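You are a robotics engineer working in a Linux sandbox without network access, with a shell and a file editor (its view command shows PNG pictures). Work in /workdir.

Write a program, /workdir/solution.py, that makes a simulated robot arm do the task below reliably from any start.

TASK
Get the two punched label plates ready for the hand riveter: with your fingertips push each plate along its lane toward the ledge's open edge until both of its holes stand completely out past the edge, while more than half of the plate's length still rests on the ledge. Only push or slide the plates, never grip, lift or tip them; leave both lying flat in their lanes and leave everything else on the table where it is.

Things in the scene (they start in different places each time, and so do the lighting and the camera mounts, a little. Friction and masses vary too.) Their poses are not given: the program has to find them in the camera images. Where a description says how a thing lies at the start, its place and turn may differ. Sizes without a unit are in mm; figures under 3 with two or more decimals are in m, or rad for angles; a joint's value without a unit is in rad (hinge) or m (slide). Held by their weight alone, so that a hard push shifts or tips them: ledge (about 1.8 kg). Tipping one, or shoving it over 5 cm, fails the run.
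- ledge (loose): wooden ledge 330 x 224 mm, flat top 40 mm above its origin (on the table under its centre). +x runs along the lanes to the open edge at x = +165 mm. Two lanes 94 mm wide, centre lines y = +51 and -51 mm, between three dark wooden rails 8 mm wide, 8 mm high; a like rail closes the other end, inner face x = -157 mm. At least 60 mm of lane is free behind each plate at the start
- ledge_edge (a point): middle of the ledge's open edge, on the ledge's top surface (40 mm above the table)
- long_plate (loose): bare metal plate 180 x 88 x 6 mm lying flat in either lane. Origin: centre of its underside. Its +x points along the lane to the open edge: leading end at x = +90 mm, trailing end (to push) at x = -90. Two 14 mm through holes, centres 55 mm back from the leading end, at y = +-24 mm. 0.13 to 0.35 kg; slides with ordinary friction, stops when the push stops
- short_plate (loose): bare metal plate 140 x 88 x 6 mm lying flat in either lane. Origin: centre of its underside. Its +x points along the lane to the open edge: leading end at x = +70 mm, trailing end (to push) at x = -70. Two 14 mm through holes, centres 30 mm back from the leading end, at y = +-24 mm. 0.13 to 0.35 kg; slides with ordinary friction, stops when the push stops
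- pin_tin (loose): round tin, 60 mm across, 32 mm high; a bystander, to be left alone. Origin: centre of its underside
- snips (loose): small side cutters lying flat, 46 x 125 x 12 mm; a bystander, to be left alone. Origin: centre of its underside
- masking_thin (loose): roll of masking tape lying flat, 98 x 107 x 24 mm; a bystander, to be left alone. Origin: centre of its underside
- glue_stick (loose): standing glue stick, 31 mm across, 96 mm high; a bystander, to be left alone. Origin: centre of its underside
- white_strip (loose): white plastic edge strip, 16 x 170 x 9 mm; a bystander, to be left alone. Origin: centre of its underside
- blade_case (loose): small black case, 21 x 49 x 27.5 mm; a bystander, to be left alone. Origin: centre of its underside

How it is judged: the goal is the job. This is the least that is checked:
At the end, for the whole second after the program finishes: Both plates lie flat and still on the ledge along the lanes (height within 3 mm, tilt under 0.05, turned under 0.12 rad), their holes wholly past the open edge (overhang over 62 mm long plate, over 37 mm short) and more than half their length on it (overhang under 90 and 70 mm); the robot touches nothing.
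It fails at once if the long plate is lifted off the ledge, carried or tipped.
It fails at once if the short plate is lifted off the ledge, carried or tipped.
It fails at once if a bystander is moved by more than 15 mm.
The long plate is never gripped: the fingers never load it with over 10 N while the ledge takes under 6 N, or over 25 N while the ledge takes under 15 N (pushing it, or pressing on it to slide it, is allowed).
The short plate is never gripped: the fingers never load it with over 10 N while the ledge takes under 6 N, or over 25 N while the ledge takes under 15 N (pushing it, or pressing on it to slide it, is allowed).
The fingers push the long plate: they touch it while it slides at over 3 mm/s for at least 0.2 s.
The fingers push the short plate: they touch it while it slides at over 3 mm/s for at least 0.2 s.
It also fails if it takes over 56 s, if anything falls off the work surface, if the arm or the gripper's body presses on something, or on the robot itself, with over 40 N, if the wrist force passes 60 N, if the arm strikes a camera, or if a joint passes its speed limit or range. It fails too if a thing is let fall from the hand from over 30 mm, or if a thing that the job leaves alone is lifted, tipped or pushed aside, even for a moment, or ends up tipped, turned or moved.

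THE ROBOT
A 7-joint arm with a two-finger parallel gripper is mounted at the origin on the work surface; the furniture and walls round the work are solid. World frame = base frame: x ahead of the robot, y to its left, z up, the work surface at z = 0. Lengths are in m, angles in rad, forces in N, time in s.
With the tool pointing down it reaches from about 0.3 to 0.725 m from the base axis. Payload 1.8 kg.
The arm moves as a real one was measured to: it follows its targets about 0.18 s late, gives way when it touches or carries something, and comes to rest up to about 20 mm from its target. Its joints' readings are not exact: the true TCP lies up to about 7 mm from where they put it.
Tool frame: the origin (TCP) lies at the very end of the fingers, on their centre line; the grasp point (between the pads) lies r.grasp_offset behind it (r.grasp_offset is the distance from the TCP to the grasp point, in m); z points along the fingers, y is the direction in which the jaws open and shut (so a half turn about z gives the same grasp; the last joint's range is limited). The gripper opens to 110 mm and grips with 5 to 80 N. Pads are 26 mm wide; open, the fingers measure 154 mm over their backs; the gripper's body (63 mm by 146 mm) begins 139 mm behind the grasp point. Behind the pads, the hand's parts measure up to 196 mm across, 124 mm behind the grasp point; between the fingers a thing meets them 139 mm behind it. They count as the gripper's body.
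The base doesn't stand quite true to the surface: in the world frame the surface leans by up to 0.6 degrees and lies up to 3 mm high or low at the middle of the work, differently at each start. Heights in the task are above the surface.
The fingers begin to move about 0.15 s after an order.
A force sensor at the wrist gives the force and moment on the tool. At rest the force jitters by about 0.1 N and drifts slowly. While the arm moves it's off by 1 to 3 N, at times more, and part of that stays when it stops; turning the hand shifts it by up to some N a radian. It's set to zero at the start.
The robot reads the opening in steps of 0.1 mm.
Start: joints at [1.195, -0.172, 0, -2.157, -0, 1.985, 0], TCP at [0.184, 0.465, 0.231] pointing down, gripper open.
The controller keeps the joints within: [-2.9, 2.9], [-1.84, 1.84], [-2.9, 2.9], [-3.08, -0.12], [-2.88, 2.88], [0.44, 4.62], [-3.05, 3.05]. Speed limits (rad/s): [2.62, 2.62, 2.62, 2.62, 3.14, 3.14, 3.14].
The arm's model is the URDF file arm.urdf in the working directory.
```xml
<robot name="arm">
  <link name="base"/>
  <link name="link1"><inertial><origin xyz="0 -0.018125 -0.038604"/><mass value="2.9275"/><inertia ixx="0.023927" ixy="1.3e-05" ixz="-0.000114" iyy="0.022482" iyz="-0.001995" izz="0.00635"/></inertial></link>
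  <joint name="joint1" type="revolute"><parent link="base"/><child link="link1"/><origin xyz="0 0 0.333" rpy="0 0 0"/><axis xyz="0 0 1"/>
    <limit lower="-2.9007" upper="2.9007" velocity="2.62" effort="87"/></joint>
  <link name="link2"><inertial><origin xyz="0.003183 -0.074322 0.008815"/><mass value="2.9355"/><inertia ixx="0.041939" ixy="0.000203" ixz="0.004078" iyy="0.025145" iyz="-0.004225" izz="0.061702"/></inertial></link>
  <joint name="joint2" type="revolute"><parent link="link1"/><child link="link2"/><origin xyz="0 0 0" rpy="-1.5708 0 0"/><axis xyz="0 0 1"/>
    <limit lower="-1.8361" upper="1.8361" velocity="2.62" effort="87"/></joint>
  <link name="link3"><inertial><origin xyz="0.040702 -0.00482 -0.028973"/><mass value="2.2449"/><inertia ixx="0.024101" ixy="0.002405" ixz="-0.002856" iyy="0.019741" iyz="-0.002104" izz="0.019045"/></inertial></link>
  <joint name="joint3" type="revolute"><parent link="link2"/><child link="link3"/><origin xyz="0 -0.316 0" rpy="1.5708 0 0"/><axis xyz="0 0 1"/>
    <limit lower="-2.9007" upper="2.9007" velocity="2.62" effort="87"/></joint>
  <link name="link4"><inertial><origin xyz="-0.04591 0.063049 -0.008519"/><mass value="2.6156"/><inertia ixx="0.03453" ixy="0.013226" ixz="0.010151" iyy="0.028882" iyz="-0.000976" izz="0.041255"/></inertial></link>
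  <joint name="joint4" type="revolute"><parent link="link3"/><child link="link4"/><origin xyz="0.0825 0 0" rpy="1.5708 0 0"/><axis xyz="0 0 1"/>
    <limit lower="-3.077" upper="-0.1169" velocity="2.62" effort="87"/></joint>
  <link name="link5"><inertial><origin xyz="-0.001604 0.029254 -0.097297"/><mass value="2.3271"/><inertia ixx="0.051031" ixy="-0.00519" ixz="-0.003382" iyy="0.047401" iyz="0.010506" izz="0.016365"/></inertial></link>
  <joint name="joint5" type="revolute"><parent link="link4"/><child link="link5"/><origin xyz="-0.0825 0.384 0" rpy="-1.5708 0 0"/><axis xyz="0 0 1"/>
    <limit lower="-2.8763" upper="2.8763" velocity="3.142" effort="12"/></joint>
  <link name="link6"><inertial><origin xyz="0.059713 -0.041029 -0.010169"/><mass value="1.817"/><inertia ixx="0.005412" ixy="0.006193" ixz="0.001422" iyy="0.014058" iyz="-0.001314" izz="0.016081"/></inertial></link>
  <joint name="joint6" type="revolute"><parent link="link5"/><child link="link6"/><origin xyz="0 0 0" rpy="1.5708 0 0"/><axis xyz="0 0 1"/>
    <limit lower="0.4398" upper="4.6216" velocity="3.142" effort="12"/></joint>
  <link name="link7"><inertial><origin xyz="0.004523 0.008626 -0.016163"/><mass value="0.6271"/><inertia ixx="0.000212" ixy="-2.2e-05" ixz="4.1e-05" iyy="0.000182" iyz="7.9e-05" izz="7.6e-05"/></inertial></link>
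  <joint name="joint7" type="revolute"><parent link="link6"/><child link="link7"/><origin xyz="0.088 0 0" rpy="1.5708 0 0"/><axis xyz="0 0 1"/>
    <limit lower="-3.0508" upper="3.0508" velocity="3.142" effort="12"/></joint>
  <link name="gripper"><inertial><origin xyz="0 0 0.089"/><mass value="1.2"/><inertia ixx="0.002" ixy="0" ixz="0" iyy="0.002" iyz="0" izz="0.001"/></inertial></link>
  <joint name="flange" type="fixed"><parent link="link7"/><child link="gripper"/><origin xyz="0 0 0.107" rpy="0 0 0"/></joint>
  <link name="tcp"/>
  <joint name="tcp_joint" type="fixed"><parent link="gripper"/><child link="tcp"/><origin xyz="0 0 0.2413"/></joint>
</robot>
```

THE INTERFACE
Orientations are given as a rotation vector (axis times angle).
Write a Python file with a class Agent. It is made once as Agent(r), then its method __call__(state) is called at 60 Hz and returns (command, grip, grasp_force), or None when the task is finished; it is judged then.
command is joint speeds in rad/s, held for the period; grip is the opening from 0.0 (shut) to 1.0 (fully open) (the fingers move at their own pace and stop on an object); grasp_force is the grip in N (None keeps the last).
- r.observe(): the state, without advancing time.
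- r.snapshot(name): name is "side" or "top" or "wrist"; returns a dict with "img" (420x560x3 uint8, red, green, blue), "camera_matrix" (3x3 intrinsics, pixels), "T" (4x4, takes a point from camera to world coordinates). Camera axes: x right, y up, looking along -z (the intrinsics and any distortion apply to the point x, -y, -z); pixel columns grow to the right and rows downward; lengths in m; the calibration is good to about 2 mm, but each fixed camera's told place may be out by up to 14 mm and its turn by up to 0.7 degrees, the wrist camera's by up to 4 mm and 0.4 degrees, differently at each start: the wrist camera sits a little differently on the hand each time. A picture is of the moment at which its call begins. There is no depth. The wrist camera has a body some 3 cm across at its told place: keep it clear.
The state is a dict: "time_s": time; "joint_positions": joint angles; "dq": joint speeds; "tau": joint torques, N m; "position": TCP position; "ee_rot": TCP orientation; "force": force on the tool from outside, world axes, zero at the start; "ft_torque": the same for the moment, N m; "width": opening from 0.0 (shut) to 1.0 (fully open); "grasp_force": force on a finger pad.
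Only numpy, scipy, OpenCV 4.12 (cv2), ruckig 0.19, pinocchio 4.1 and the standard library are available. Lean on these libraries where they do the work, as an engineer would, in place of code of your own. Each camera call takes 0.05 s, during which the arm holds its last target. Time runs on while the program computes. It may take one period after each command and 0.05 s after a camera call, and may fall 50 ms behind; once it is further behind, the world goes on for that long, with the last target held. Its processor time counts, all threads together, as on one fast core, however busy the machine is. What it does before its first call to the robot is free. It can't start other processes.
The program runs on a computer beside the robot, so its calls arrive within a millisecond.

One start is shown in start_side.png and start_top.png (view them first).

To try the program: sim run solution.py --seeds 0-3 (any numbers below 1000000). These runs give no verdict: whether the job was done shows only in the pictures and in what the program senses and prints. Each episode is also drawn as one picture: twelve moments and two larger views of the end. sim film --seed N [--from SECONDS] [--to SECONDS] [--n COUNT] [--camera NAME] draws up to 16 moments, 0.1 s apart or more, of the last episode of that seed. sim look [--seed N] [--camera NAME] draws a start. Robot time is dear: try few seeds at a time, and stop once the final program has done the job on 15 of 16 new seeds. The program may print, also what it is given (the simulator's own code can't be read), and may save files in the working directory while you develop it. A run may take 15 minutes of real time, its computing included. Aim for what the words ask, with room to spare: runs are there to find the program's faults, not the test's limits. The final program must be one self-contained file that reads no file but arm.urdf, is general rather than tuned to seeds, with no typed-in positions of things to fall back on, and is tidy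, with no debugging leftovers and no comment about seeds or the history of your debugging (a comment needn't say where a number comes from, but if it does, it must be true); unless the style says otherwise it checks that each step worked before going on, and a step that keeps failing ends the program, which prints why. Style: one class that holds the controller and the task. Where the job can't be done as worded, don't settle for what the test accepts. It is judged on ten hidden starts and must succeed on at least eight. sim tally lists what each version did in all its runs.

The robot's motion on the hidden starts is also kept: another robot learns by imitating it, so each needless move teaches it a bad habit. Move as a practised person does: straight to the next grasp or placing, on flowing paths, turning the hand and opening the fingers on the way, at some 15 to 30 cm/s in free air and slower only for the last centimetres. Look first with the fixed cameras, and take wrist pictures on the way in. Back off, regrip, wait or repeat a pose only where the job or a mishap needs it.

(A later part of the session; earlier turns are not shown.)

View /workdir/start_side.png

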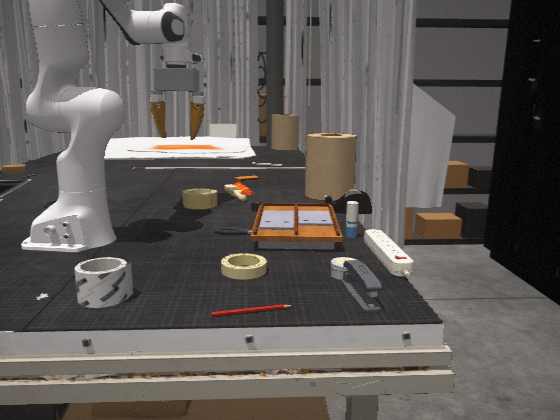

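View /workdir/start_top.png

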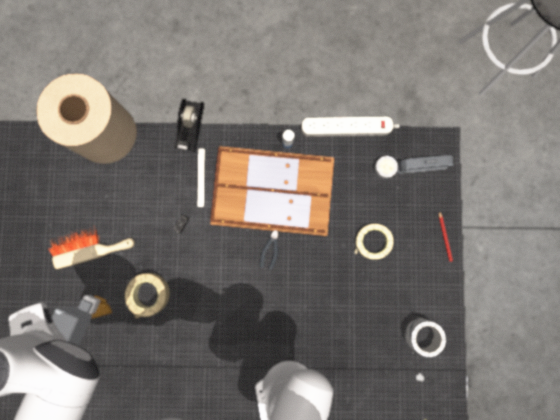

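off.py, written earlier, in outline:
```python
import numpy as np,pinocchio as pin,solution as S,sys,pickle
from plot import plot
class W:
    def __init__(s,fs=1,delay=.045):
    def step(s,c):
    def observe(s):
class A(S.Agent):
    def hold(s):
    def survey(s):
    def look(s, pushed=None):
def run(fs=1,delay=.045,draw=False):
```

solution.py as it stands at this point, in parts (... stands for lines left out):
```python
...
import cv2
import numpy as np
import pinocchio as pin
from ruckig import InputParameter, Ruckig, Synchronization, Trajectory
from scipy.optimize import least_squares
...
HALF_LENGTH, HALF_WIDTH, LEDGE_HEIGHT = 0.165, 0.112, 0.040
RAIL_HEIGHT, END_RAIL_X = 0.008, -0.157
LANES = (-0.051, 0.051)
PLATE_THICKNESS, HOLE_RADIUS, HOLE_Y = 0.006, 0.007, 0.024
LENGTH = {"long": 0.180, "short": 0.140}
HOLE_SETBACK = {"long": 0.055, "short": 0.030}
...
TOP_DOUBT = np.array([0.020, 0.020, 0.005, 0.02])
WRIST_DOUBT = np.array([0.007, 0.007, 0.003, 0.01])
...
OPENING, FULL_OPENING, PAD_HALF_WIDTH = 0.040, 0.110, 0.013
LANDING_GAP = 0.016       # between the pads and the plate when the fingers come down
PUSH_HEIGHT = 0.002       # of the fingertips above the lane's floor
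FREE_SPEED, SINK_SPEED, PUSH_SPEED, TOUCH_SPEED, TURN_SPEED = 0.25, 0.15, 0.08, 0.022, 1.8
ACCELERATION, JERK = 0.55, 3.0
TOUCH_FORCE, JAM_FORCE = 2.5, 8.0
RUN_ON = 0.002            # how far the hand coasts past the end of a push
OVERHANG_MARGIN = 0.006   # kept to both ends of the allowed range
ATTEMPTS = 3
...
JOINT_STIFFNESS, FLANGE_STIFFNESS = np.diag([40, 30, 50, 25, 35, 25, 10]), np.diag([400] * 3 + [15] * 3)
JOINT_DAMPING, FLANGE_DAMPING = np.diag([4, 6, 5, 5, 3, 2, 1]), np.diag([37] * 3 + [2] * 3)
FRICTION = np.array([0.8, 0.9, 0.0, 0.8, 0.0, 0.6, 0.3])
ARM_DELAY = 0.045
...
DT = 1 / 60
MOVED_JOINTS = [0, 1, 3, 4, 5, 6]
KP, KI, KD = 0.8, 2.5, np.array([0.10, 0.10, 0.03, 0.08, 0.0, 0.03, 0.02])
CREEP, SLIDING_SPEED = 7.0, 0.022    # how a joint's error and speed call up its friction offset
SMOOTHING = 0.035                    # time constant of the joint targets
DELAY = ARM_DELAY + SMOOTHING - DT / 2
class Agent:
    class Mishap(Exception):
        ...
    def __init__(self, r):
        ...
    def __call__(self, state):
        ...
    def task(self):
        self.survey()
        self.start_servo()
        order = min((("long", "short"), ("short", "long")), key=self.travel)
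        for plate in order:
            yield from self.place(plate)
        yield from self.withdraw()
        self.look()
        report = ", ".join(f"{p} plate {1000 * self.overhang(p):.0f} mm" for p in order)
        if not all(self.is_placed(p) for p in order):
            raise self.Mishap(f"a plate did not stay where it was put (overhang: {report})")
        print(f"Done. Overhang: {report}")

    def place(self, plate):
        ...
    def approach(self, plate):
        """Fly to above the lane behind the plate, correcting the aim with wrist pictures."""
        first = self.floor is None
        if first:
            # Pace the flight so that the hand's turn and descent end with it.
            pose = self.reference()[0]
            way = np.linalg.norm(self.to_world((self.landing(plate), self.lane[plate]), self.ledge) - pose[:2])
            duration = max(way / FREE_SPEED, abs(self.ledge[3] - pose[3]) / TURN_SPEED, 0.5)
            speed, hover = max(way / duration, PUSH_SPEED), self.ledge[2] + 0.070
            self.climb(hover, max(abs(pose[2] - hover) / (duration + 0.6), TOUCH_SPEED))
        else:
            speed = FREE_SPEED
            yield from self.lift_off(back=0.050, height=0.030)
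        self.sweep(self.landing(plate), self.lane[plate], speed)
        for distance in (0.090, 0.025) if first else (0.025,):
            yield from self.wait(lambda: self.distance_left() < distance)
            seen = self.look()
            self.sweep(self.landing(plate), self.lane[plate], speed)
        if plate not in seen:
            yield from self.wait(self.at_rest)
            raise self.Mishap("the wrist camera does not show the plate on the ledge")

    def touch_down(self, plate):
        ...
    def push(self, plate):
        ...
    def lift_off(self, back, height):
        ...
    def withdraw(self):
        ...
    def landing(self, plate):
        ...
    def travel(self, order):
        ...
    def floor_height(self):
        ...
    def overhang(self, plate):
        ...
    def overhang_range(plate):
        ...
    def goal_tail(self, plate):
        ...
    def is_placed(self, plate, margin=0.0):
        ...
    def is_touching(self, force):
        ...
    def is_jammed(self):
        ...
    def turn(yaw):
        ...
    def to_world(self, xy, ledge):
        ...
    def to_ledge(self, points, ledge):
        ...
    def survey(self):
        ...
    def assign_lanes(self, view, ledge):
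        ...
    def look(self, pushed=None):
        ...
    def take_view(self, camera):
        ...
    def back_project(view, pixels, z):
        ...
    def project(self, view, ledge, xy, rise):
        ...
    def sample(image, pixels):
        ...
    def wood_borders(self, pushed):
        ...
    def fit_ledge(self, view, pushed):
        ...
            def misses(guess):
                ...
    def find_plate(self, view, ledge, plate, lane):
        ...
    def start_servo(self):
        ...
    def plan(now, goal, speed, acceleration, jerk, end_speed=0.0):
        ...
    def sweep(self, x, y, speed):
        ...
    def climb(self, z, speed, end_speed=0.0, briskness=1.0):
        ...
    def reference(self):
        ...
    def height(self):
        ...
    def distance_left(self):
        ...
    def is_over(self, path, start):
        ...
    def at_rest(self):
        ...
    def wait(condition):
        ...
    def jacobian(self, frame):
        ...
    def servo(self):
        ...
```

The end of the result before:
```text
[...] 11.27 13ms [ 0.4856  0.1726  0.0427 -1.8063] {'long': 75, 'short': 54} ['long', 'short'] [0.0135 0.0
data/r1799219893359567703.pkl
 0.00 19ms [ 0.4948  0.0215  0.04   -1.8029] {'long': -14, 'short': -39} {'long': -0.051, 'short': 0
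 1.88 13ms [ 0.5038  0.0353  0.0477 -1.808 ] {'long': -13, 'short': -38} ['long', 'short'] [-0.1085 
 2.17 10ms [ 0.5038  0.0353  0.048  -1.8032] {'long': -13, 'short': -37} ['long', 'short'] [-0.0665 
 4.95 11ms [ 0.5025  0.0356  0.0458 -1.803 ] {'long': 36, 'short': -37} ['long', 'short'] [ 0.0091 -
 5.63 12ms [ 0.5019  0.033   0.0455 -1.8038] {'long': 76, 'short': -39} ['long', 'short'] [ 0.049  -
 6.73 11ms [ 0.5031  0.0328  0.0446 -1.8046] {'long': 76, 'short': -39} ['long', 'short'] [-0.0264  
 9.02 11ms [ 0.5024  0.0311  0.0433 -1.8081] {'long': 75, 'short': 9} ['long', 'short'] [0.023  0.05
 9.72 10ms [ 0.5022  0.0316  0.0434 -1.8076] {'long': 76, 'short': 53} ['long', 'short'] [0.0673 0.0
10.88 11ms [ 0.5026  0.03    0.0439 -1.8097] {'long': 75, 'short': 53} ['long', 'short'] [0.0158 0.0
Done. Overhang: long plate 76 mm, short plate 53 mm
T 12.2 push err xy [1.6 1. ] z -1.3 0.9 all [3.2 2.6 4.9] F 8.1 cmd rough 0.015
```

```bash
cd /workdir; python - <<'E'
s=open('solution.py').read()
a='''        self.look()
        report = '''
assert a in s
s=s.replace(a,'''        if len(self.look()) < len(order):
            raise self.Mishap("both plates were pushed out, but the last picture does not show them")
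        report = ''')
open('solution.py','w').write(s)
E
cat solution.py tail.py > fault.py; cat >> fault.py <<'E'
    _once = True
    def push(s, plate):
        if s._once:
            s._once = False; s.floor += 0.008; s.climb(s.floor + PUSH_HEIGHT, SINK_SPEED); yield from s.wait(s.at_rest)
        yield from super().push(plate)
E
sim run fault.py --seeds 43; cat solution.py; awk 'length>120' solution.py
```

```text
seed 43: ran (18.63 s)
  peaks (forces smoothed over 0.04 s; joint_speed as a share of its limit): {'wrist_N': 7.43, 'joint_speed': 0.43}
  printed:
     2.07 [ 0.5256 -0.0519  0.0411 -1.7906] {'long': -61, 'short': -61} 2 [-180.4 -142.8] None
     2.40 [ 0.5264 -0.0506  0.0494 -1.7818] {'long': -60, 'short': -61} 2 [-127.3  -79.5] None
     6.38 [ 0.5241 -0.0502  0.047  -1.7775] {'long': -61, 'short': -62} 2 [  5.9 -49.2] 0.0524
    long plate, attempt 1: the plate is not in front of the fingertips
     7.72 [ 0.5249 -0.0504  0.0475 -1.7789] {'long': -63, 'short': -64} 2 [-68.5 -52.5] 0.0524
    11.02 [ 0.5241 -0.0502  0.0467 -1.7775] {'long': 36, 'short': -62} 2 [  5.8 -50.4] 0.0442
    11.67 [ 0.524  -0.0494  0.0464 -1.7791] {'long': 77, 'short': -62} 2 [ 46.  -50.9] 0.0442
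    12.80 [ 0.5271 -0.05    0.0484 -1.7839] {'long': 76, 'short': -62} 2 [-43.4  19.7] 0.0442
    15.43 [ 0.5252 -0.0515  0.0461 -1.788 ] {'long': 77, 'short': 11} 2 [20.8 52.2] 0.045
    16.12 [ 0.5248 -0.0504  0.0459 -1.7848] {'long': 78, 'short': 55} 2 [63.8 51.4] 0.045
    17.28 [ 0.5249 -0.0521  0.0469 -1.7898] {'long': 77, 'short': 54} 2 [36.9 50. ] 0.045
    Done. Overhang: long plate 77 mm, short plate 54 mm
seed 43 drawn, picture: /workdir/pics/film_8_43.png
1 run
"""Push two label plates along their lanes until their holes overhang the ledge's open edge.

The top camera finds the ledge and the plates, and wrist pictures refine both on the way in.
Two fingertips come down behind a plate, feel for the lane's floor and push just above it.
The overhang is measured in wrist pictures that show both the plate and the edge.

Ledge coordinates: x along the lanes to the open edge, y across them. Units: m, rad, N, s.
"""
import cv2
import numpy as np
import pinocchio as pin
from ruckig import InputParameter, Ruckig, Synchronization, Trajectory
from scipy.optimize import least_squares

# Ledge and plates
HALF_LENGTH, HALF_WIDTH, LEDGE_HEIGHT = 0.165, 0.112, 0.040
RAIL_HEIGHT, END_RAIL_X = 0.008, -0.157
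LANES = (-0.051, 0.051)
PLATE_THICKNESS, HOLE_RADIUS, HOLE_Y = 0.006, 0.007, 0.024
LENGTH = {"long": 0.180, "short": 0.140}
HOLE_SETBACK = {"long": 0.055, "short": 0.030}

# Doubt about the ledge's (x, y, height, yaw) after a top picture and after a wrist picture
TOP_DOUBT = np.array([0.020, 0.020, 0.005, 0.02])
WRIST_DOUBT = np.array([0.007, 0.007, 0.003, 0.01])

# Hand and pushing
OPENING, FULL_OPENING, PAD_HALF_WIDTH = 0.040, 0.110, 0.013
LANDING_GAP = 0.016       # between the pads and the plate when the fingers come down
PUSH_HEIGHT = 0.002       # of the fingertips above the lane's floor
FREE_SPEED, SINK_SPEED, PUSH_SPEED, TOUCH_SPEED, TURN_SPEED = 0.25, 0.15, 0.08, 0.022, 1.8
ACCELERATION, JERK = 0.55, 3.0
TOUCH_FORCE, JAM_FORCE = 2.5, 8.0
RUN_ON = 0.002            # how far the hand coasts past the end of a push
OVERHANG_MARGIN = 0.006   # kept to both ends of the allowed range
ATTEMPTS = 3

# The arm's own impedance, joint friction and delay, estimated from its logged torques
JOINT_STIFFNESS, FLANGE_STIFFNESS = np.diag([40, 30, 50, 25, 35, 25, 10]), np.diag([400] * 3 + [15] * 3)
JOINT_DAMPING, FLANGE_DAMPING = np.diag([4, 6, 5, 5, 3, 2, 1]), np.diag([37] * 3 + [2] * 3)
FRICTION = np.array([0.8, 0.9, 0.0, 0.8, 0.0, 0.6, 0.3])
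ARM_DELAY = 0.045

# Servo
DT = 1 / 60
MOVED_JOINTS = [0, 1, 3, 4, 5, 6]
KP, KI, KD = 0.8, 2.5, np.array([0.10, 0.10, 0.03, 0.08, 0.0, 0.03, 0.02])
CREEP, SLIDING_SPEED = 7.0, 0.022    # how a joint's error and speed call up its friction offset
SMOOTHING = 0.035                    # time constant of the joint targets
DELAY = ARM_DELAY + SMOOTHING - DT / 2


class Agent:
    class Mishap(Exception):
        """A step did not work; the message says why."""

    def __init__(self, r):
        self.r = r
        self.model = pin.buildModelFromUrdf("arm.urdf")
        self.data = self.model.createData()
        self.tcp_frame = self.model.getFrameId("tcp")
        self.flange_frame = self.model.getFrameId("gripper")
        self.state = None
        self.force = np.zeros(3)       # wrist force, lightly smoothed
        self.mean_force = np.zeros(3)  # the same, heavily smoothed
        self.unloaded = np.zeros(3)    # what the sensor read just before touching down
        self.ledge = None          # x, y, height of the top, yaw
        self.ledge_doubt = TOP_DOUBT
        self.lane = {}             # plate -> y of its lane
        self.tail = {}             # plate -> x of its trailing end
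        self.floor = None          # TCP height at which the fingers last touched the ledge
        self.steps = self.task()

    def __call__(self, state):
        self.state = state
        self.force += 0.4 * (state["force"] - self.force)
        self.mean_force += 0.06 * (state["force"] - self.mean_force)
        try:
            next(self.steps)
        except StopIteration:
            return None
        except self.Mishap as mishap:
            print(f"Stopped: {mishap}")
            return None
        return self.servo(), OPENING / FULL_OPENING, None

    # ---------------------------------------------------------------- task

    def task(self):
        self.survey()
        self.start_servo()
        order = min((("long", "short"), ("short", "long")), key=self.travel)
        for plate in order:
            yield from self.place(plate)
        yield from self.withdraw()
        if len(self.look()) < len(order):
            raise self.Mishap("both plates were pushed out, but the last picture does not show them")
        report = ", ".join(f"{p} plate {1000 * self.overhang(p):.0f} mm" for p in order)
        if not all(self.is_placed(p) for p in order):
            raise self.Mishap(f"a plate did not stay where it was put (overhang: {report})")
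        print(f"Done. Overhang: {report}")

    def place(self, plate):
        """Push one plate to its place, starting over from behind it after a mishap."""
        for attempt in range(1, ATTEMPTS + 1):
            try:
                yield from self.approach(plate)
                yield from self.touch_down(plate)
                yield from self.push(plate)
                return
            except self.Mishap as mishap:
                print(f"{plate} plate, attempt {attempt}: {mishap}")
                if self.tail[plate] > self.goal_tail(plate) + OVERHANG_MARGIN:
                    break
        yield from self.withdraw()
        raise self.Mishap(f"the {plate} plate could not be put in place")

    def approach(self, plate):
        """Fly to above the lane behind the plate, correcting the aim with wrist pictures."""
        first = self.floor is None
        if first:
            # Pace the flight so that the hand's turn and descent end with it.
            pose = self.reference()[0]
            way = np.linalg.norm(self.to_world((self.landing(plate), self.lane[plate]), self.ledge) - pose[:2])
            duration = max(way / FREE_SPEED, abs(self.ledge[3] - pose[3]) / TURN_SPEED, 0.5)
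            speed, hover = max(way / duration, PUSH_SPEED), self.ledge[2] + 0.070
            self.climb(hover, max(abs(pose[2] - hover) / (duration + 0.6), TOUCH_SPEED))
        else:
            speed = FREE_SPEED
            yield from self.lift_off(back=0.050, height=0.030)
        self.sweep(self.landing(plate), self.lane[plate], speed)
        for distance in (0.090, 0.025) if first else (0.025,):
            yield from self.wait(lambda: self.distance_left() < distance)
            seen = self.look()
            self.sweep(self.landing(plate), self.lane[plate], speed)
        if plate not in seen:
            yield from self.wait(self.at_rest)
            raise self.Mishap("the wrist camera does not show the plate on the ledge")

    def touch_down(self, plate):
        """Lower the fingertips until they feel the lane's floor, then ease them just clear of it."""
        floor, doubt = (self.ledge[2], 0.009) if self.floor is None else (self.floor, 0.005)
        yield from self.wait(lambda: self.distance_left() < 0.4 * (self.height() - floor - RAIL_HEIGHT) + 0.001)
        self.unloaded = self.mean_force.copy()
        self.climb(floor + doubt, SINK_SPEED, end_speed=-TOUCH_SPEED)
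        yield from self.wait(lambda: self.is_touching(JAM_FORCE) or self.is_over(self.upright_path, self.upright_start))
        if not self.is_touching(JAM_FORCE):
            self.unloaded = self.mean_force.copy()
            self.climb(floor - 0.018, TOUCH_SPEED)
            yield from self.wait(lambda: self.is_touching(TOUCH_FORCE) or self.at_rest())
        if not self.is_touching(TOUCH_FORCE) or self.state["position"][2] > floor + doubt:
            raise self.Mishap("the fingertips did not meet the lane's floor where it should be")
        self.floor = self.state["position"][2]
        self.climb(self.floor + PUSH_HEIGHT, SINK_SPEED, briskness=1.8)
        yield from self.wait(lambda: self.height() > self.floor + PUSH_HEIGHT / 2)

    def push(self, plate):
        """Slide the plate out, measuring what is left shortly before the end and at the end."""
        aim = self.goal_tail(plate) - RUN_ON
        x = aim - PAD_HALF_WIDTH
        for distance in (0.035, 0, 0) if aim - self.tail[plate] > 0.055 else (0, 0):
            self.sweep(x, self.lane[plate], PUSH_SPEED)
            yield from self.wait(lambda: self.is_jammed() or self.distance_left() < distance or self.at_rest())
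            if self.is_jammed():
                raise self.Mishap("the plate does not give way")
            hand = self.state["position"]
            seen = self.look(pushed=plate)
            hand_x = self.to_ledge(hand, self.ledge)[0]
            if plate not in seen or abs(self.tail[plate] - hand_x - PAD_HALF_WIDTH) > 0.012:
                raise self.Mishap("the plate is not in front of the fingertips")
            if not distance and self.is_placed(plate, OVERHANG_MARGIN):
                return
            if self.tail[plate] > aim:
                raise self.Mishap("the plate went too far")
            x = hand_x + aim - self.tail[plate]
        raise self.Mishap("the plate stays short of its place")

    def lift_off(self, back, height):
        """Draw back before rising, so that the pads can't drag the plate's end up."""
        x, y = self.to_ledge(self.state["position"], self.ledge)
        clear = self.floor_height() + RAIL_HEIGHT
        if self.height() < clear:
            back = np.clip(x - END_RAIL_X - PAD_HALF_WIDTH - 0.010, 0, back)
            self.sweep(x - back, y, FREE_SPEED)
            yield from self.wait(lambda: self.distance_left() < back - 0.004 or self.at_rest())
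        self.climb(self.floor_height() + height, SINK_SPEED)
        yield from self.wait(lambda: self.height() > clear)

    def withdraw(self):
        """Come to rest clear above the ledge."""
        yield from self.lift_off(back=0.025, height=0.055)
        yield from self.wait(self.at_rest)

    def landing(self, plate):
        """Ledge x at which the fingers come down behind a plate."""
        return max(self.tail[plate] - LANDING_GAP - PAD_HALF_WIDTH, (self.tail[plate] + END_RAIL_X) / 2)

    def travel(self, order):
        """Length of the free moves if the plates are done in this order."""
        length, hand = 0.0, self.state["position"][:2]
        for plate in order:
            length += np.linalg.norm(self.to_world((self.landing(plate), self.lane[plate]), self.ledge) - hand)
            hand = self.to_world((self.goal_tail(plate), self.lane[plate]), self.ledge)
        return length

    def floor_height(self):
        return self.ledge[2] if self.floor is None else self.floor

    def overhang(self, plate):
        return self.tail[plate] + LENGTH[plate] - HALF_LENGTH

    @staticmethod
    def overhang_range(plate):
        """From the holes just clearing the edge to the plate's middle reaching it."""
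        return HOLE_SETBACK[plate] + HOLE_RADIUS, LENGTH[plate] / 2

    def goal_tail(self, plate):
        """Ledge x of the trailing end when the overhang is in the middle of its range."""
        return HALF_LENGTH + np.mean(self.overhang_range(plate)) - LENGTH[plate]

    def is_placed(self, plate, margin=0.0):
        least, most = self.overhang_range(plate)
        return least + margin < self.overhang(plate) < most - margin

    def is_touching(self, force):
        """The hand feels an upward force and has stopped sinking."""
        rising = self.jacobian(self.tcp_frame)[2] @ self.state["dq"]
        return self.force[2] - self.unloaded[2] > force and rising > -TOUCH_SPEED / 2

    def is_jammed(self):
        return np.linalg.norm((self.force - self.unloaded)[:2]) > JAM_FORCE

    # ---------------------------------------------------------------- geometry

    @staticmethod
    def turn(yaw):
        return np.array([[np.cos(yaw), -np.sin(yaw)], [np.sin(yaw), np.cos(yaw)]])

    def to_world(self, xy, ledge):
        return np.asarray(xy) @ self.turn(ledge[3]).T + ledge[:2]

    def to_ledge(self, points, ledge):
        return (points[..., :2] - ledge[:2]) @ self.turn(ledge[3])

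    # ---------------------------------------------------------------- vision

    def survey(self):
        """Find the ledge, its open end and each plate's lane and place with the top camera."""
        view = self.take_view("top")
        hsv = cv2.cvtColor(view["img"], cv2.COLOR_RGB2HSV)
        orange = cv2.morphologyEx(cv2.inRange(hsv, (2, 80, 40), (20, 255, 255)),
                                  cv2.MORPH_CLOSE, np.ones((3, 3), np.uint8))
        boxes = []
        for contour in cv2.findContours(orange, cv2.RETR_EXTERNAL, cv2.CHAIN_APPROX_SIMPLE)[0]:
            outline = self.back_project(view, contour[:, 0], LEDGE_HEIGHT)
            centre, (length, width), degrees = cv2.minAreaRect(outline.astype(np.float32))
            if length < width:
                length, width, degrees = width, length, degrees + 90
            misfit = abs(length - 2 * HALF_LENGTH) + abs(width - 2 * HALF_WIDTH)
            boxes.append((misfit, centre, np.radians(degrees)))
        if not boxes or min(boxes)[0] > 0.05:
            raise self.Mishap("the top camera does not show the ledge")
        _, centre, axis = min(boxes)

        # Of the two ways round, the right one has holes (wood, little blue) where the plates' holes belong.
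        layouts = []
        for yaw in (axis, axis + np.pi):
            ledge = np.array([*centre, LEDGE_HEIGHT, np.arctan2(np.sin(yaw), np.cos(yaw))])
            lane, tail = self.assign_lanes(view, ledge)
            if lane:
                holes = [(tail[p] + LENGTH[p] - HOLE_SETBACK[p], lane[p] + y)
                         for p in LENGTH for y in (-HOLE_Y, HOLE_Y)]
                blue = self.sample(view["img"][..., 2].astype(np.float32),
                                   self.project(view, ledge, [holes], PLATE_THICKNESS))
                layouts.append((blue.mean(), ledge, lane, tail))
        if not layouts:
            raise self.Mishap("the top camera does not show both plates in their lanes")
        _, self.ledge, self.lane, self.tail = min(layouts, key=lambda layout: layout[0])

    def assign_lanes(self, view, ledge):
        """Each plate's lane and trailing end, by which length fits where; empty if they are not found."""
        best = np.inf, {}, {}
        for lanes in (LANES, LANES[::-1]):
            tails, mismatches = zip(*(self.find_plate(view, ledge, p, y) for p, y in zip(LENGTH, lanes)))
            if sum(mismatches) < best[0]:
                best = sum(mismatches), dict(zip(LENGTH, lanes)), dict(zip(LENGTH, tails))
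        return best[1:]

    def look(self, pushed=None):
        """Update the ledge and the plates from a wrist picture; return the plates it shows."""
        view = self.take_view("wrist")
        ledge = self.fit_ledge(view, pushed)
        if ledge is None:
            return []
        self.ledge = ledge
        seen = []
        for plate in LENGTH:
            tail, _ = self.find_plate(view, ledge, plate, self.lane[plate])
            if tail is not None:
                self.tail[plate] = tail
                seen.append(plate)
        if seen:
            self.ledge_doubt = WRIST_DOUBT
        return seen

    def take_view(self, camera):
        """A picture, with its projection and a map of wood (1), other things (0) and fingers (NaN)."""
        hand = pin.SE3(pin.exp3(self.state["ee_rot"]), self.state["position"]).homogeneous
        view = dict(self.r.snapshot(camera))
        self.state = self.r.observe()
        view["P"] = view["camera_matrix"] @ np.diag([1.0, -1.0, -1.0]) @ np.linalg.inv(view["T"])[:3]
        red, _, blue = cv2.split(cv2.GaussianBlur(view["img"], (3, 3), 0).astype(np.float32))
        view["wood"] = np.clip(((red - blue) / (red + blue + 10) - 0.12) / 0.2, 0, 1)
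        if camera == "wrist":
            inner = self.state["width"] * FULL_OPENING / 2
            fingers = np.zeros(red.shape, np.uint8)
            for side in (-1, 1):
                corners = np.array([[x, side * (inner + y), z, 1] for x in (-0.02, PAD_HALF_WIDTH + 0.005)
                                    for y, z in ((-0.006, 0), (0.008, 0), (-0.006, -0.15), (0.06, -0.15))])
                pixels = corners @ (view["P"] @ hand).T
                cv2.fillConvexPoly(fingers, cv2.convexHull(np.int32(pixels[:, :2] / pixels[:, 2:])), 1)
            fingers[-20:] = 1      # the gripper's body
            view["wood"][fingers > 0] = np.nan
        return view

    @staticmethod
    def back_project(view, pixels, z):
        """World (x, y) of pixels that show points at height z."""
        rays = np.c_[pixels, np.ones(len(pixels))] @ np.linalg.inv(view["P"][:, :3]).T
        eye = view["T"][:3, 3]
        return eye[:2] + rays[:, :2] * ((z - eye[2]) / rays[:, 2])[:, None]

    def project(self, view, ledge, xy, rise):
        """Pixels of ledge points that lie `rise` above its top."""
        P = view["P"]
        height = np.asarray(ledge[2] + rise)[..., None]
        pixels = self.to_world(xy, ledge) @ P[:, :2].T + height * P[:, 2] + P[:, 3]
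        return (pixels[..., :2] / pixels[..., 2:]).astype(np.float32)

    @staticmethod
    def sample(image, pixels):
        return cv2.remap(image, pixels, None, cv2.INTER_LINEAR, borderValue=np.nan)

    def wood_borders(self, pushed):
        """Points where the ledge's wood should end: rows of x, y, outward normal, rise above the top."""
        along, across = np.linspace(-0.155, 0.155, 32), np.linspace(-0.108, 0.108, 73)
        borders = [(x, side * HALF_WIDTH, 0, side, 0) for side in (-1, 1) for x in along]
        bare = np.ones(len(across), bool)   # parts of the open edge that no plate hides and no hole mimics
        for plate, lane in self.lane.items():
            off_centre = np.abs(across - lane)
            bare &= np.abs(off_centre - HOLE_Y) > HOLE_RADIUS + 0.006
            if plate == pushed or self.overhang(plate) > -0.008:
                bare &= off_centre > 0.048
            if self.floor is None:          # untouched plates are still where the top camera saw them
                borders += [(self.tail[plate], lane + y, 1, 0, PLATE_THICKNESS) for y in np.linspace(-0.03, 0.03, 5)]
        return np.array(borders + [(HALF_LENGTH, y, 1, 0, 0) for y in across[bare]])

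    def fit_ledge(self, view, pushed):
        """Fit the ledge's outline to where the wood ends; None if the picture does not bear it out."""
        outline = self.wood_borders(pushed)
        points, normals, rise = outline[:, :2], outline[:, 2:4], outline[:, 4]
        ledge = self.ledge
        for reach in (round(2500 * self.ledge_doubt[0]), 10):
            offsets = np.arange(-reach, reach + 1) * 0.001
            pixels = self.project(view, ledge, points[:, None] + normals[:, None] * offsets[:, None], rise[:, None])
            drop = cv2.filter2D(self.sample(view["wood"], pixels), -1, np.array([[1, 1, 1, 0, -1, -1, -1]]) / 3)
            drop = np.nan_to_num(drop)
            hit = np.flatnonzero(drop.max(axis=1) > 0.6)
            if len(hit) < 15:
                return None
            edge_pixels = pixels[hit, drop[hit].argmax(axis=1)]

            def misses(guess):
                edge = self.to_ledge(self.back_project(view, edge_pixels, guess[2] + rise[hit]), guess)
                return np.sum((edge - points[hit]) * normals[hit], axis=1)

            ledge = least_squares(lambda g: np.r_[misses(g), 0.002 * (g - self.ledge) / self.ledge_doubt],
                                  ledge, loss="soft_l1", f_scale=0.001, x_scale=self.ledge_doubt,
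                                  ftol=1e-4, max_nfev=20).x
        agree = np.abs(misses(ledge)) < 0.003
        return ledge if agree.sum() >= 15 and agree.mean() > 0.7 else None

    def find_plate(self, view, ledge, plate, lane):
        """Slide a plate's shape along a lane: x of its trailing end (None if unclear) and the mismatch."""
        xs, ys = np.arange(END_RAIL_X + 0.005, HALF_LENGTH - 0.005, 0.001), np.arange(-0.034, 0.035, 0.002)
        wood = self.sample(view["wood"], self.project(view, ledge, np.stack(np.meshgrid(xs, ys + lane), -1), PLATE_THICKNESS))
        length = round(1000 * LENGTH[plate])
        from_head, y = np.meshgrid((length - np.arange(length)) * 0.001, ys)
        shape = np.hypot(from_head - HOLE_SETBACK[plate], np.abs(y) - HOLE_Y) > HOLE_RADIUS
        cost = np.pad(np.nan_to_num(2 * wood - 1), ((0, 0), (0, length)))
        mismatch = cv2.matchTemplate(cost, shape.astype(np.float32), cv2.TM_CCORR)[0, :len(xs)] + np.nansum(1 - wood)
        best = mismatch.argmin()
        rivals = mismatch[np.abs(np.arange(len(xs)) - best) > 5]
        if rivals.min() - mismatch[best] < 25 or mismatch[best] > 0.15 * np.isfinite(wood).sum():
            return None, np.inf
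        return xs[best], mismatch[best]

    # ---------------------------------------------------------------- motion

    def start_servo(self):
        self.q_ref = self.state["joint_positions"].copy()
        self.q_target = self.q_ref.copy()
        self.q_trim = np.zeros(7)
        hand = pin.exp3(self.state["ee_rot"])
        x, y, z = self.state["position"]
        level = [x, y, np.arctan2(hand[1, 0], hand[0, 0])]
        self.lean = pin.log3(pin.rpy.rpyToMatrix(np.pi, 0, level[2]).T @ hand)   # fades out as the hand sets off
        self.level_axes = np.eye(3)    # level paths are planned along and across the way to their goal
        self.level_path = self.plan([level, [0] * 3, [0] * 3], level, [1] * 3, [1] * 3, [1] * 3)
        self.upright_path = self.plan([[z], [0], [0]], [z], [1], [1], [1])
        self.level_start = self.upright_start = self.state["time_s"]

    @staticmethod
    def plan(now, goal, speed, acceleration, jerk, end_speed=0.0):
        """Jerk-limited path from (position, velocity, acceleration) to goal."""
        order, path = InputParameter(len(goal)), Trajectory(len(goal))
        order.current_position, order.current_velocity, order.current_acceleration = now
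        order.target_position, order.target_velocity = goal, [end_speed] * len(goal)
        order.max_velocity, order.max_acceleration, order.max_jerk = speed, acceleration, jerk
        order.synchronization = Synchronization.No
        Ruckig(len(goal)).calculate(order, path)
        return path

    def sweep(self, x, y, speed):
        """Blend the level motion into a path to a ledge point, with the hand facing the open edge."""
        now = self.reference()[:, [0, 1, 3]]
        goal = np.r_[self.to_world((x, y), self.ledge), self.ledge[3]]
        way = goal - now[0]
        self.level_axes[:2, :2] = self.turn(np.arctan2(way[1], way[0]))
        self.level_path = self.plan(now @ self.level_axes, goal @ self.level_axes, [speed, speed, TURN_SPEED],
                                    [ACCELERATION] * 2 + [4.0], [JERK] * 2 + [20.0])
        self.level_start = self.state["time_s"]

    def climb(self, z, speed, end_speed=0.0, briskness=1.0):
        """Blend the upright motion into a path to height z."""
        self.upright_path = self.plan(self.reference()[:, [2]], [z], [speed], [briskness * ACCELERATION],
                                      [briskness ** 2 * JERK], end_speed)
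        self.upright_start = self.state["time_s"]

    def reference(self):
        """Planned pose (x, y, z, yaw), velocity and acceleration, which the arm follows DELAY later."""
        level = np.array(self.level_path.at_time(self.state["time_s"] - self.level_start)) @ self.level_axes.T
        upright = np.array(self.upright_path.at_time(self.state["time_s"] - self.upright_start))
        return np.c_[level[:, :2], upright, level[:, 2]]

    def height(self):
        return self.reference()[0, 2]

    def distance_left(self):
        goal = self.level_axes @ self.level_path.at_time(self.level_path.duration)[0]
        return np.linalg.norm(self.reference()[0, :2] - goal[:2])

    def is_over(self, path, start):
        return self.state["time_s"] - start >= path.duration

    def at_rest(self):
        return (self.is_over(self.level_path, self.level_start + DELAY)
                and self.is_over(self.upright_path, self.upright_start + DELAY))

    @staticmethod
    def wait(condition):
        while not condition():
            yield

    def jacobian(self, frame):
        return pin.computeFrameJacobian(self.model, self.data, self.q_ref, frame, pin.LOCAL_WORLD_ALIGNED)

    def servo(self):
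        """Joint speeds that keep the soft, sticking arm on the path with the tool pointing down."""
        pose, *rates = self.reference()
        self.lean *= 0.95
        down = pin.rpy.rpyToMatrix(np.pi, 0, pose[3]) @ pin.exp3(self.lean)
        for _ in range(2):
            pin.framesForwardKinematics(self.model, self.data, self.q_ref)
            tcp = self.data.oMf[self.tcp_frame]
            miss = np.r_[pose[:3] - tcp.translation, pin.log3(down @ tcp.rotation.T)]
            inverse = np.zeros((7, 6))
            inverse[MOVED_JOINTS] = np.linalg.inv(self.jacobian(self.tcp_frame)[:, MOVED_JOINTS])
            self.q_ref += inverse @ miss
        dq, ddq = (inverse @ np.r_[rate[:3], 0, 0, rate[3]] for rate in rates)

        error = self.q_ref - DELAY * dq + DELAY ** 2 / 2 * ddq - self.state["joint_positions"]
        speed_error = dq - DELAY * ddq - self.state["dq"]
        self.q_trim = np.clip(self.q_trim + KI * DT * error, -0.04, 0.04)

        # The target leads the path by the stretch at which the arm's springs give the torque needed.
        flange = self.jacobian(self.flange_frame)
        torque = (pin.crba(self.model, self.data, self.q_ref) @ ddq
                  + (JOINT_DAMPING + flange.T @ FLANGE_DAMPING @ flange) @ dq
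                  + FRICTION * np.tanh((dq + CREEP * error) / SLIDING_SPEED))
        stretch = np.linalg.solve(JOINT_STIFFNESS + flange.T @ FLANGE_STIFFNESS @ flange, torque)
        wanted = self.q_ref + stretch + self.q_trim + KP * error + KD * speed_error
        top_speed = 0.7 * self.model.velocityLimit
        command = np.clip((wanted - self.q_target) / SMOOTHING, -top_speed, top_speed)
        self.q_target += command * DT
        return command
        wood = self.sample(view["wood"], self.project(view, ledge, np.stack(np.meshgrid(xs, ys + lane), -1), PLATE_THICKNESS))
```

```bash
cd /workdir; python - <<'E'
s=open('solution.py').read()
def rep(a,b):
    global s
    assert s.count(a)==1,a
    s=s.replace(a,b)
rep("# The arm's own impedance, joint friction and delay, estimated from its logged torques","# Approximate model of the arm's own impedance, joint friction and delay")
rep('''        wood = self.sample(view["wood"], self.project(view, ledge, np.stack(np.meshgrid(xs, ys + lane), -1), PLATE_THICKNESS))
''','''        grid = np.stack(np.meshgrid(xs, ys + lane), axis=-1)
        wood = self.sample(view["wood"], self.project(view, ledge, grid, PLATE_THICKNESS))
''')
rep('''        self.ledge = None          # x, y, height of the top, yaw
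        self.ledge_doubt = TOP_DOUBT
        self.lane = {}             # plate -> y of its lane
        self.tail = {}             # plate -> x of its trailing end
        self.floor = None          # TCP''','''        self.ledge = None              # x, y, height of the top, yaw
        self.ledge_doubt = TOP_DOUBT
        self.lane = {}                 # plate -> y of its lane
        self.tail = {}                 # plate -> x of its trailing end
        self.floor = None              # TCP''')
rep('''(duration + 0.6), TOUCH_SPEED))
''','''(duration + 0.6), TOUCH_SPEED))
            yield from self.wait(lambda: self.height() > hover - 0.020)
''')
rep('''        yield from self.wait(lambda: self.distance_left() < 0.4 *''','''        # The higher the hand, the earlier it may start down and still be in place before it passes the rails.
        yield from self.wait(lambda: self.distance_left() < 0.4 *''')
rep('''        for distance in (0.035, 0, 0) if aim - self.tail[plate] > 0.055 else (0, 0):
''','''        # A picture on the move corrects the stroke; a second stroke follows only if the plate stops short.
        look_distances = (0.035, 0, 0) if aim - self.tail[plate] > 0.055 else (0, 0)
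        for distance in look_distances:
''')
rep("MOVED_JOINTS = [0, 1, 3, 4, 5, 6]","MOVED_JOINTS = [0, 1, 3, 4, 5, 6]    # the third joint stays where it is")
open('solution.py','w').write(s)
E
cat > fuzz.py <<'E'
import off,solution as S,numpy as np,sys,io,contextlib
from multiprocessing import Pool
def one(n):
    g=np.random.default_rng(n);off.TR[:]=g.uniform(.43,.58),g.uniform(-.06,.21),.042+g.uniform(-.003,.007),g.uniform(-1.85,-1.3);sg=g.choice([-1,1])
    tails=dict(long=g.uniform(-.097,-.028),short=g.uniform(-.097,.005))
    def survey(s):
        s.hold();s.ledge=off.TR+np.r_[g.uniform(-.025,.025,2),.04-off.TR[2],g.uniform(-.015,.015)];s.lane=dict(long=-.051*sg,short=.051*sg);s.tail=dict(tails);s.true=dict(tails)
    off.A.survey=survey;b=io.StringIO()
    with contextlib.redirect_stdout(b): L=off.run(g.uniform(.75,1.3))
    P=np.array([l['position'] for l in L]);xy=(P[:,:2]-off.TR[:2])@S.Agent.turn(off.TR[3]);low=P[:,2]<.042+.010
    tag=np.array([l['tag'] for l in L]);td=low&(tag=='touch_down')
    gap=min(min(tails[p]-xy[td&(xy[:,1]*y>0),0]-.013) for p,y in(('long',-sg),('short',sg)))
    return n,b.getvalue().strip(),round(L[-1]['time_s'],1),'lat',round(1e3*abs(abs(xy[low,1])-.051).max()),'gap',round(gap*1e3),'rail',round(1e3*(xy[low,0].min()-.013+.157)),'dq',round(max(abs(l['dq']).max() for l in L),2)
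for r in Pool(4).map(one,range(40)):print(*r)
E
OMP_NUM_THREADS=1 python fuzz.py
```

```text
0 Done. Overhang: short plate 53 mm, long plate 76 mm 11.2 lat 3 gap 15 rail 80 dq 1.34
1 Done. Overhang: long plate 76 mm, short plate 53 mm 10.9 lat 2 gap 15 rail 47 dq 1.38
2 Done. Overhang: short plate 53 mm, long plate 76 mm 11.9 lat 3 gap 15 rail 37 dq 1.45
3 Done. Overhang: short plate 53 mm, long plate 76 mm 11.9 lat 3 gap 16 rail 47 dq 1.38
4 Done. Overhang: short plate 53 mm, long plate 76 mm 11.9 lat 2 gap 16 rail 43 dq 1.33
5 Done. Overhang: long plate 76 mm, short plate 53 mm 11.8 lat 2 gap 15 rail 44 dq 1.69
6 Done. Overhang: short plate 53 mm, long plate 76 mm 11.4 lat 2 gap 16 rail 61 dq 1.35
7 Done. Overhang: short plate 53 mm, long plate 76 mm 11.9 lat 2 gap 15 rail 18 dq 1.72
8 Done. Overhang: long plate 76 mm, short plate 53 mm 11.5 lat 2 gap 16 rail 44 dq 1.71
9 Done. Overhang: long plate 76 mm, short plate 53 mm 11.1 lat 2 gap 14 rail 82 dq 1.35
10 Done. Overhang: long plate 76 mm, short plate 53 mm 12.1 lat 2 gap 15 rail 27 dq 1.33
11 Done. Overhang: short plate 53 mm, long plate 76 mm 11.8 lat 3 gap 16 rail 24 dq 1.62
12 Done. Overhang: long plate 76 mm, short plate 53 mm 11.3 lat 2 gap 16 rail 33 dq 1.78
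13 Done. Overhang: short plate 53 mm, long plate 76 mm 11.2 lat 2 gap 15 rail 80 dq 1.57
14 Done. Overhang: long plate 76 mm, short plate 53 mm 11.7 lat 2 gap 15 rail 57 dq 1.33
15 Done. Overhang: short plate 53 mm, long plate 76 mm 11.7 lat 2 gap 15 rail 27 dq 1.65
16 Done. Overhang: long plate 76 mm, short plate 53 mm 11.5 lat 3 gap 15 rail 19 dq 1.35
17 Done. Overhang: short plate 53 mm, long plate 76 mm 12.3 lat 3 gap 15 rail 44 dq 1.34
18 Done. Overhang: long plate 76 mm, short plate 53 mm 11.2 lat 2 gap 15 rail 56 dq 1.64
19 Done. Overhang: short plate 54 mm, long plate 76 mm 11.0 lat 2 gap 16 rail 67 dq 1.71
20 Done. Overhang: short plate 53 mm, long plate 76 mm 12.3 lat 3 gap 15 rail 22 dq 1.46
21 Done. Overhang: short plate 53 mm, long plate 76 mm 11.4 lat 2 gap 15 rail 61 dq 1.36
22 Done. Overhang: short plate 53 mm, long plate 76 mm 10.9 lat 3 gap 14 rail 86 dq 1.39
23 Done. Overhang: short plate 52 mm, long plate 76 mm 11.8 lat 2 gap 16 rail 38 dq 1.59
24 Done. Overhang: long plate 76 mm, short plate 53 mm 11.2 lat 2 gap 15 rail 57 dq 1.33
25 Done. Overhang: long plate 76 mm, short plate 53 mm 11.5 lat 3 gap 16 rail 31 dq 1.35
26 Done. Overhang: long plate 76 mm, short plate 53 mm 11.3 lat 2 gap 16 rail 56 dq 1.36
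27 Done. Overhang: short plate 53 mm, long plate 76 mm 11.9 lat 2 gap 15 rail 19 dq 1.33
28 Done. Overhang: short plate 53 mm, long plate 76 mm 11.5 lat 2 gap 15 rail 40 dq 1.62
29 Done. Overhang: long plate 76 mm, short plate 53 mm 12.1 lat 2 gap 15 rail 19 dq 1.55
30 Done. Overhang: short plate 53 mm, long plate 76 mm 11.2 lat 3 gap 15 rail 51 dq 1.35
31 Done. Overhang: short plate 53 mm, long plate 76 mm 13.1 lat 2 gap 16 rail 20 dq 1.34
32 Done. Overhang: long plate 75 mm, short plate 53 mm 10.7 lat 3 gap 15 rail 84 dq 1.45
33 Done. Overhang: long plate 76 mm, short plate 53 mm 11.5 lat 2 gap 15 rail 42 dq 1.57
34 Done. Overhang: short plate 53 mm, long plate 76 mm 10.6 lat 3 gap 16 rail 71 dq 1.59
35 Done. Overhang: long plate 76 mm, short plate 53 mm 12.3 lat 3 gap 15 rail 18 dq 1.33
36 Done. Overhang: long plate 75 mm, short plate 53 mm 11.9 lat 3 gap 16 rail 53 dq 1.37
37 Done. Overhang: long plate 76 mm, short plate 53 mm 11.0 lat 2 gap 16 rail 49 dq 1.34
38 Done. Overhang: long plate 76 mm, short plate 53 mm 11.9 lat 2 gap 15 rail 21 dq 1.33
39 Done. Overhang: long plate 76 mm, short plate 53 mm 11.7 lat 2 gap 15 rail 32 dq 1.33
```

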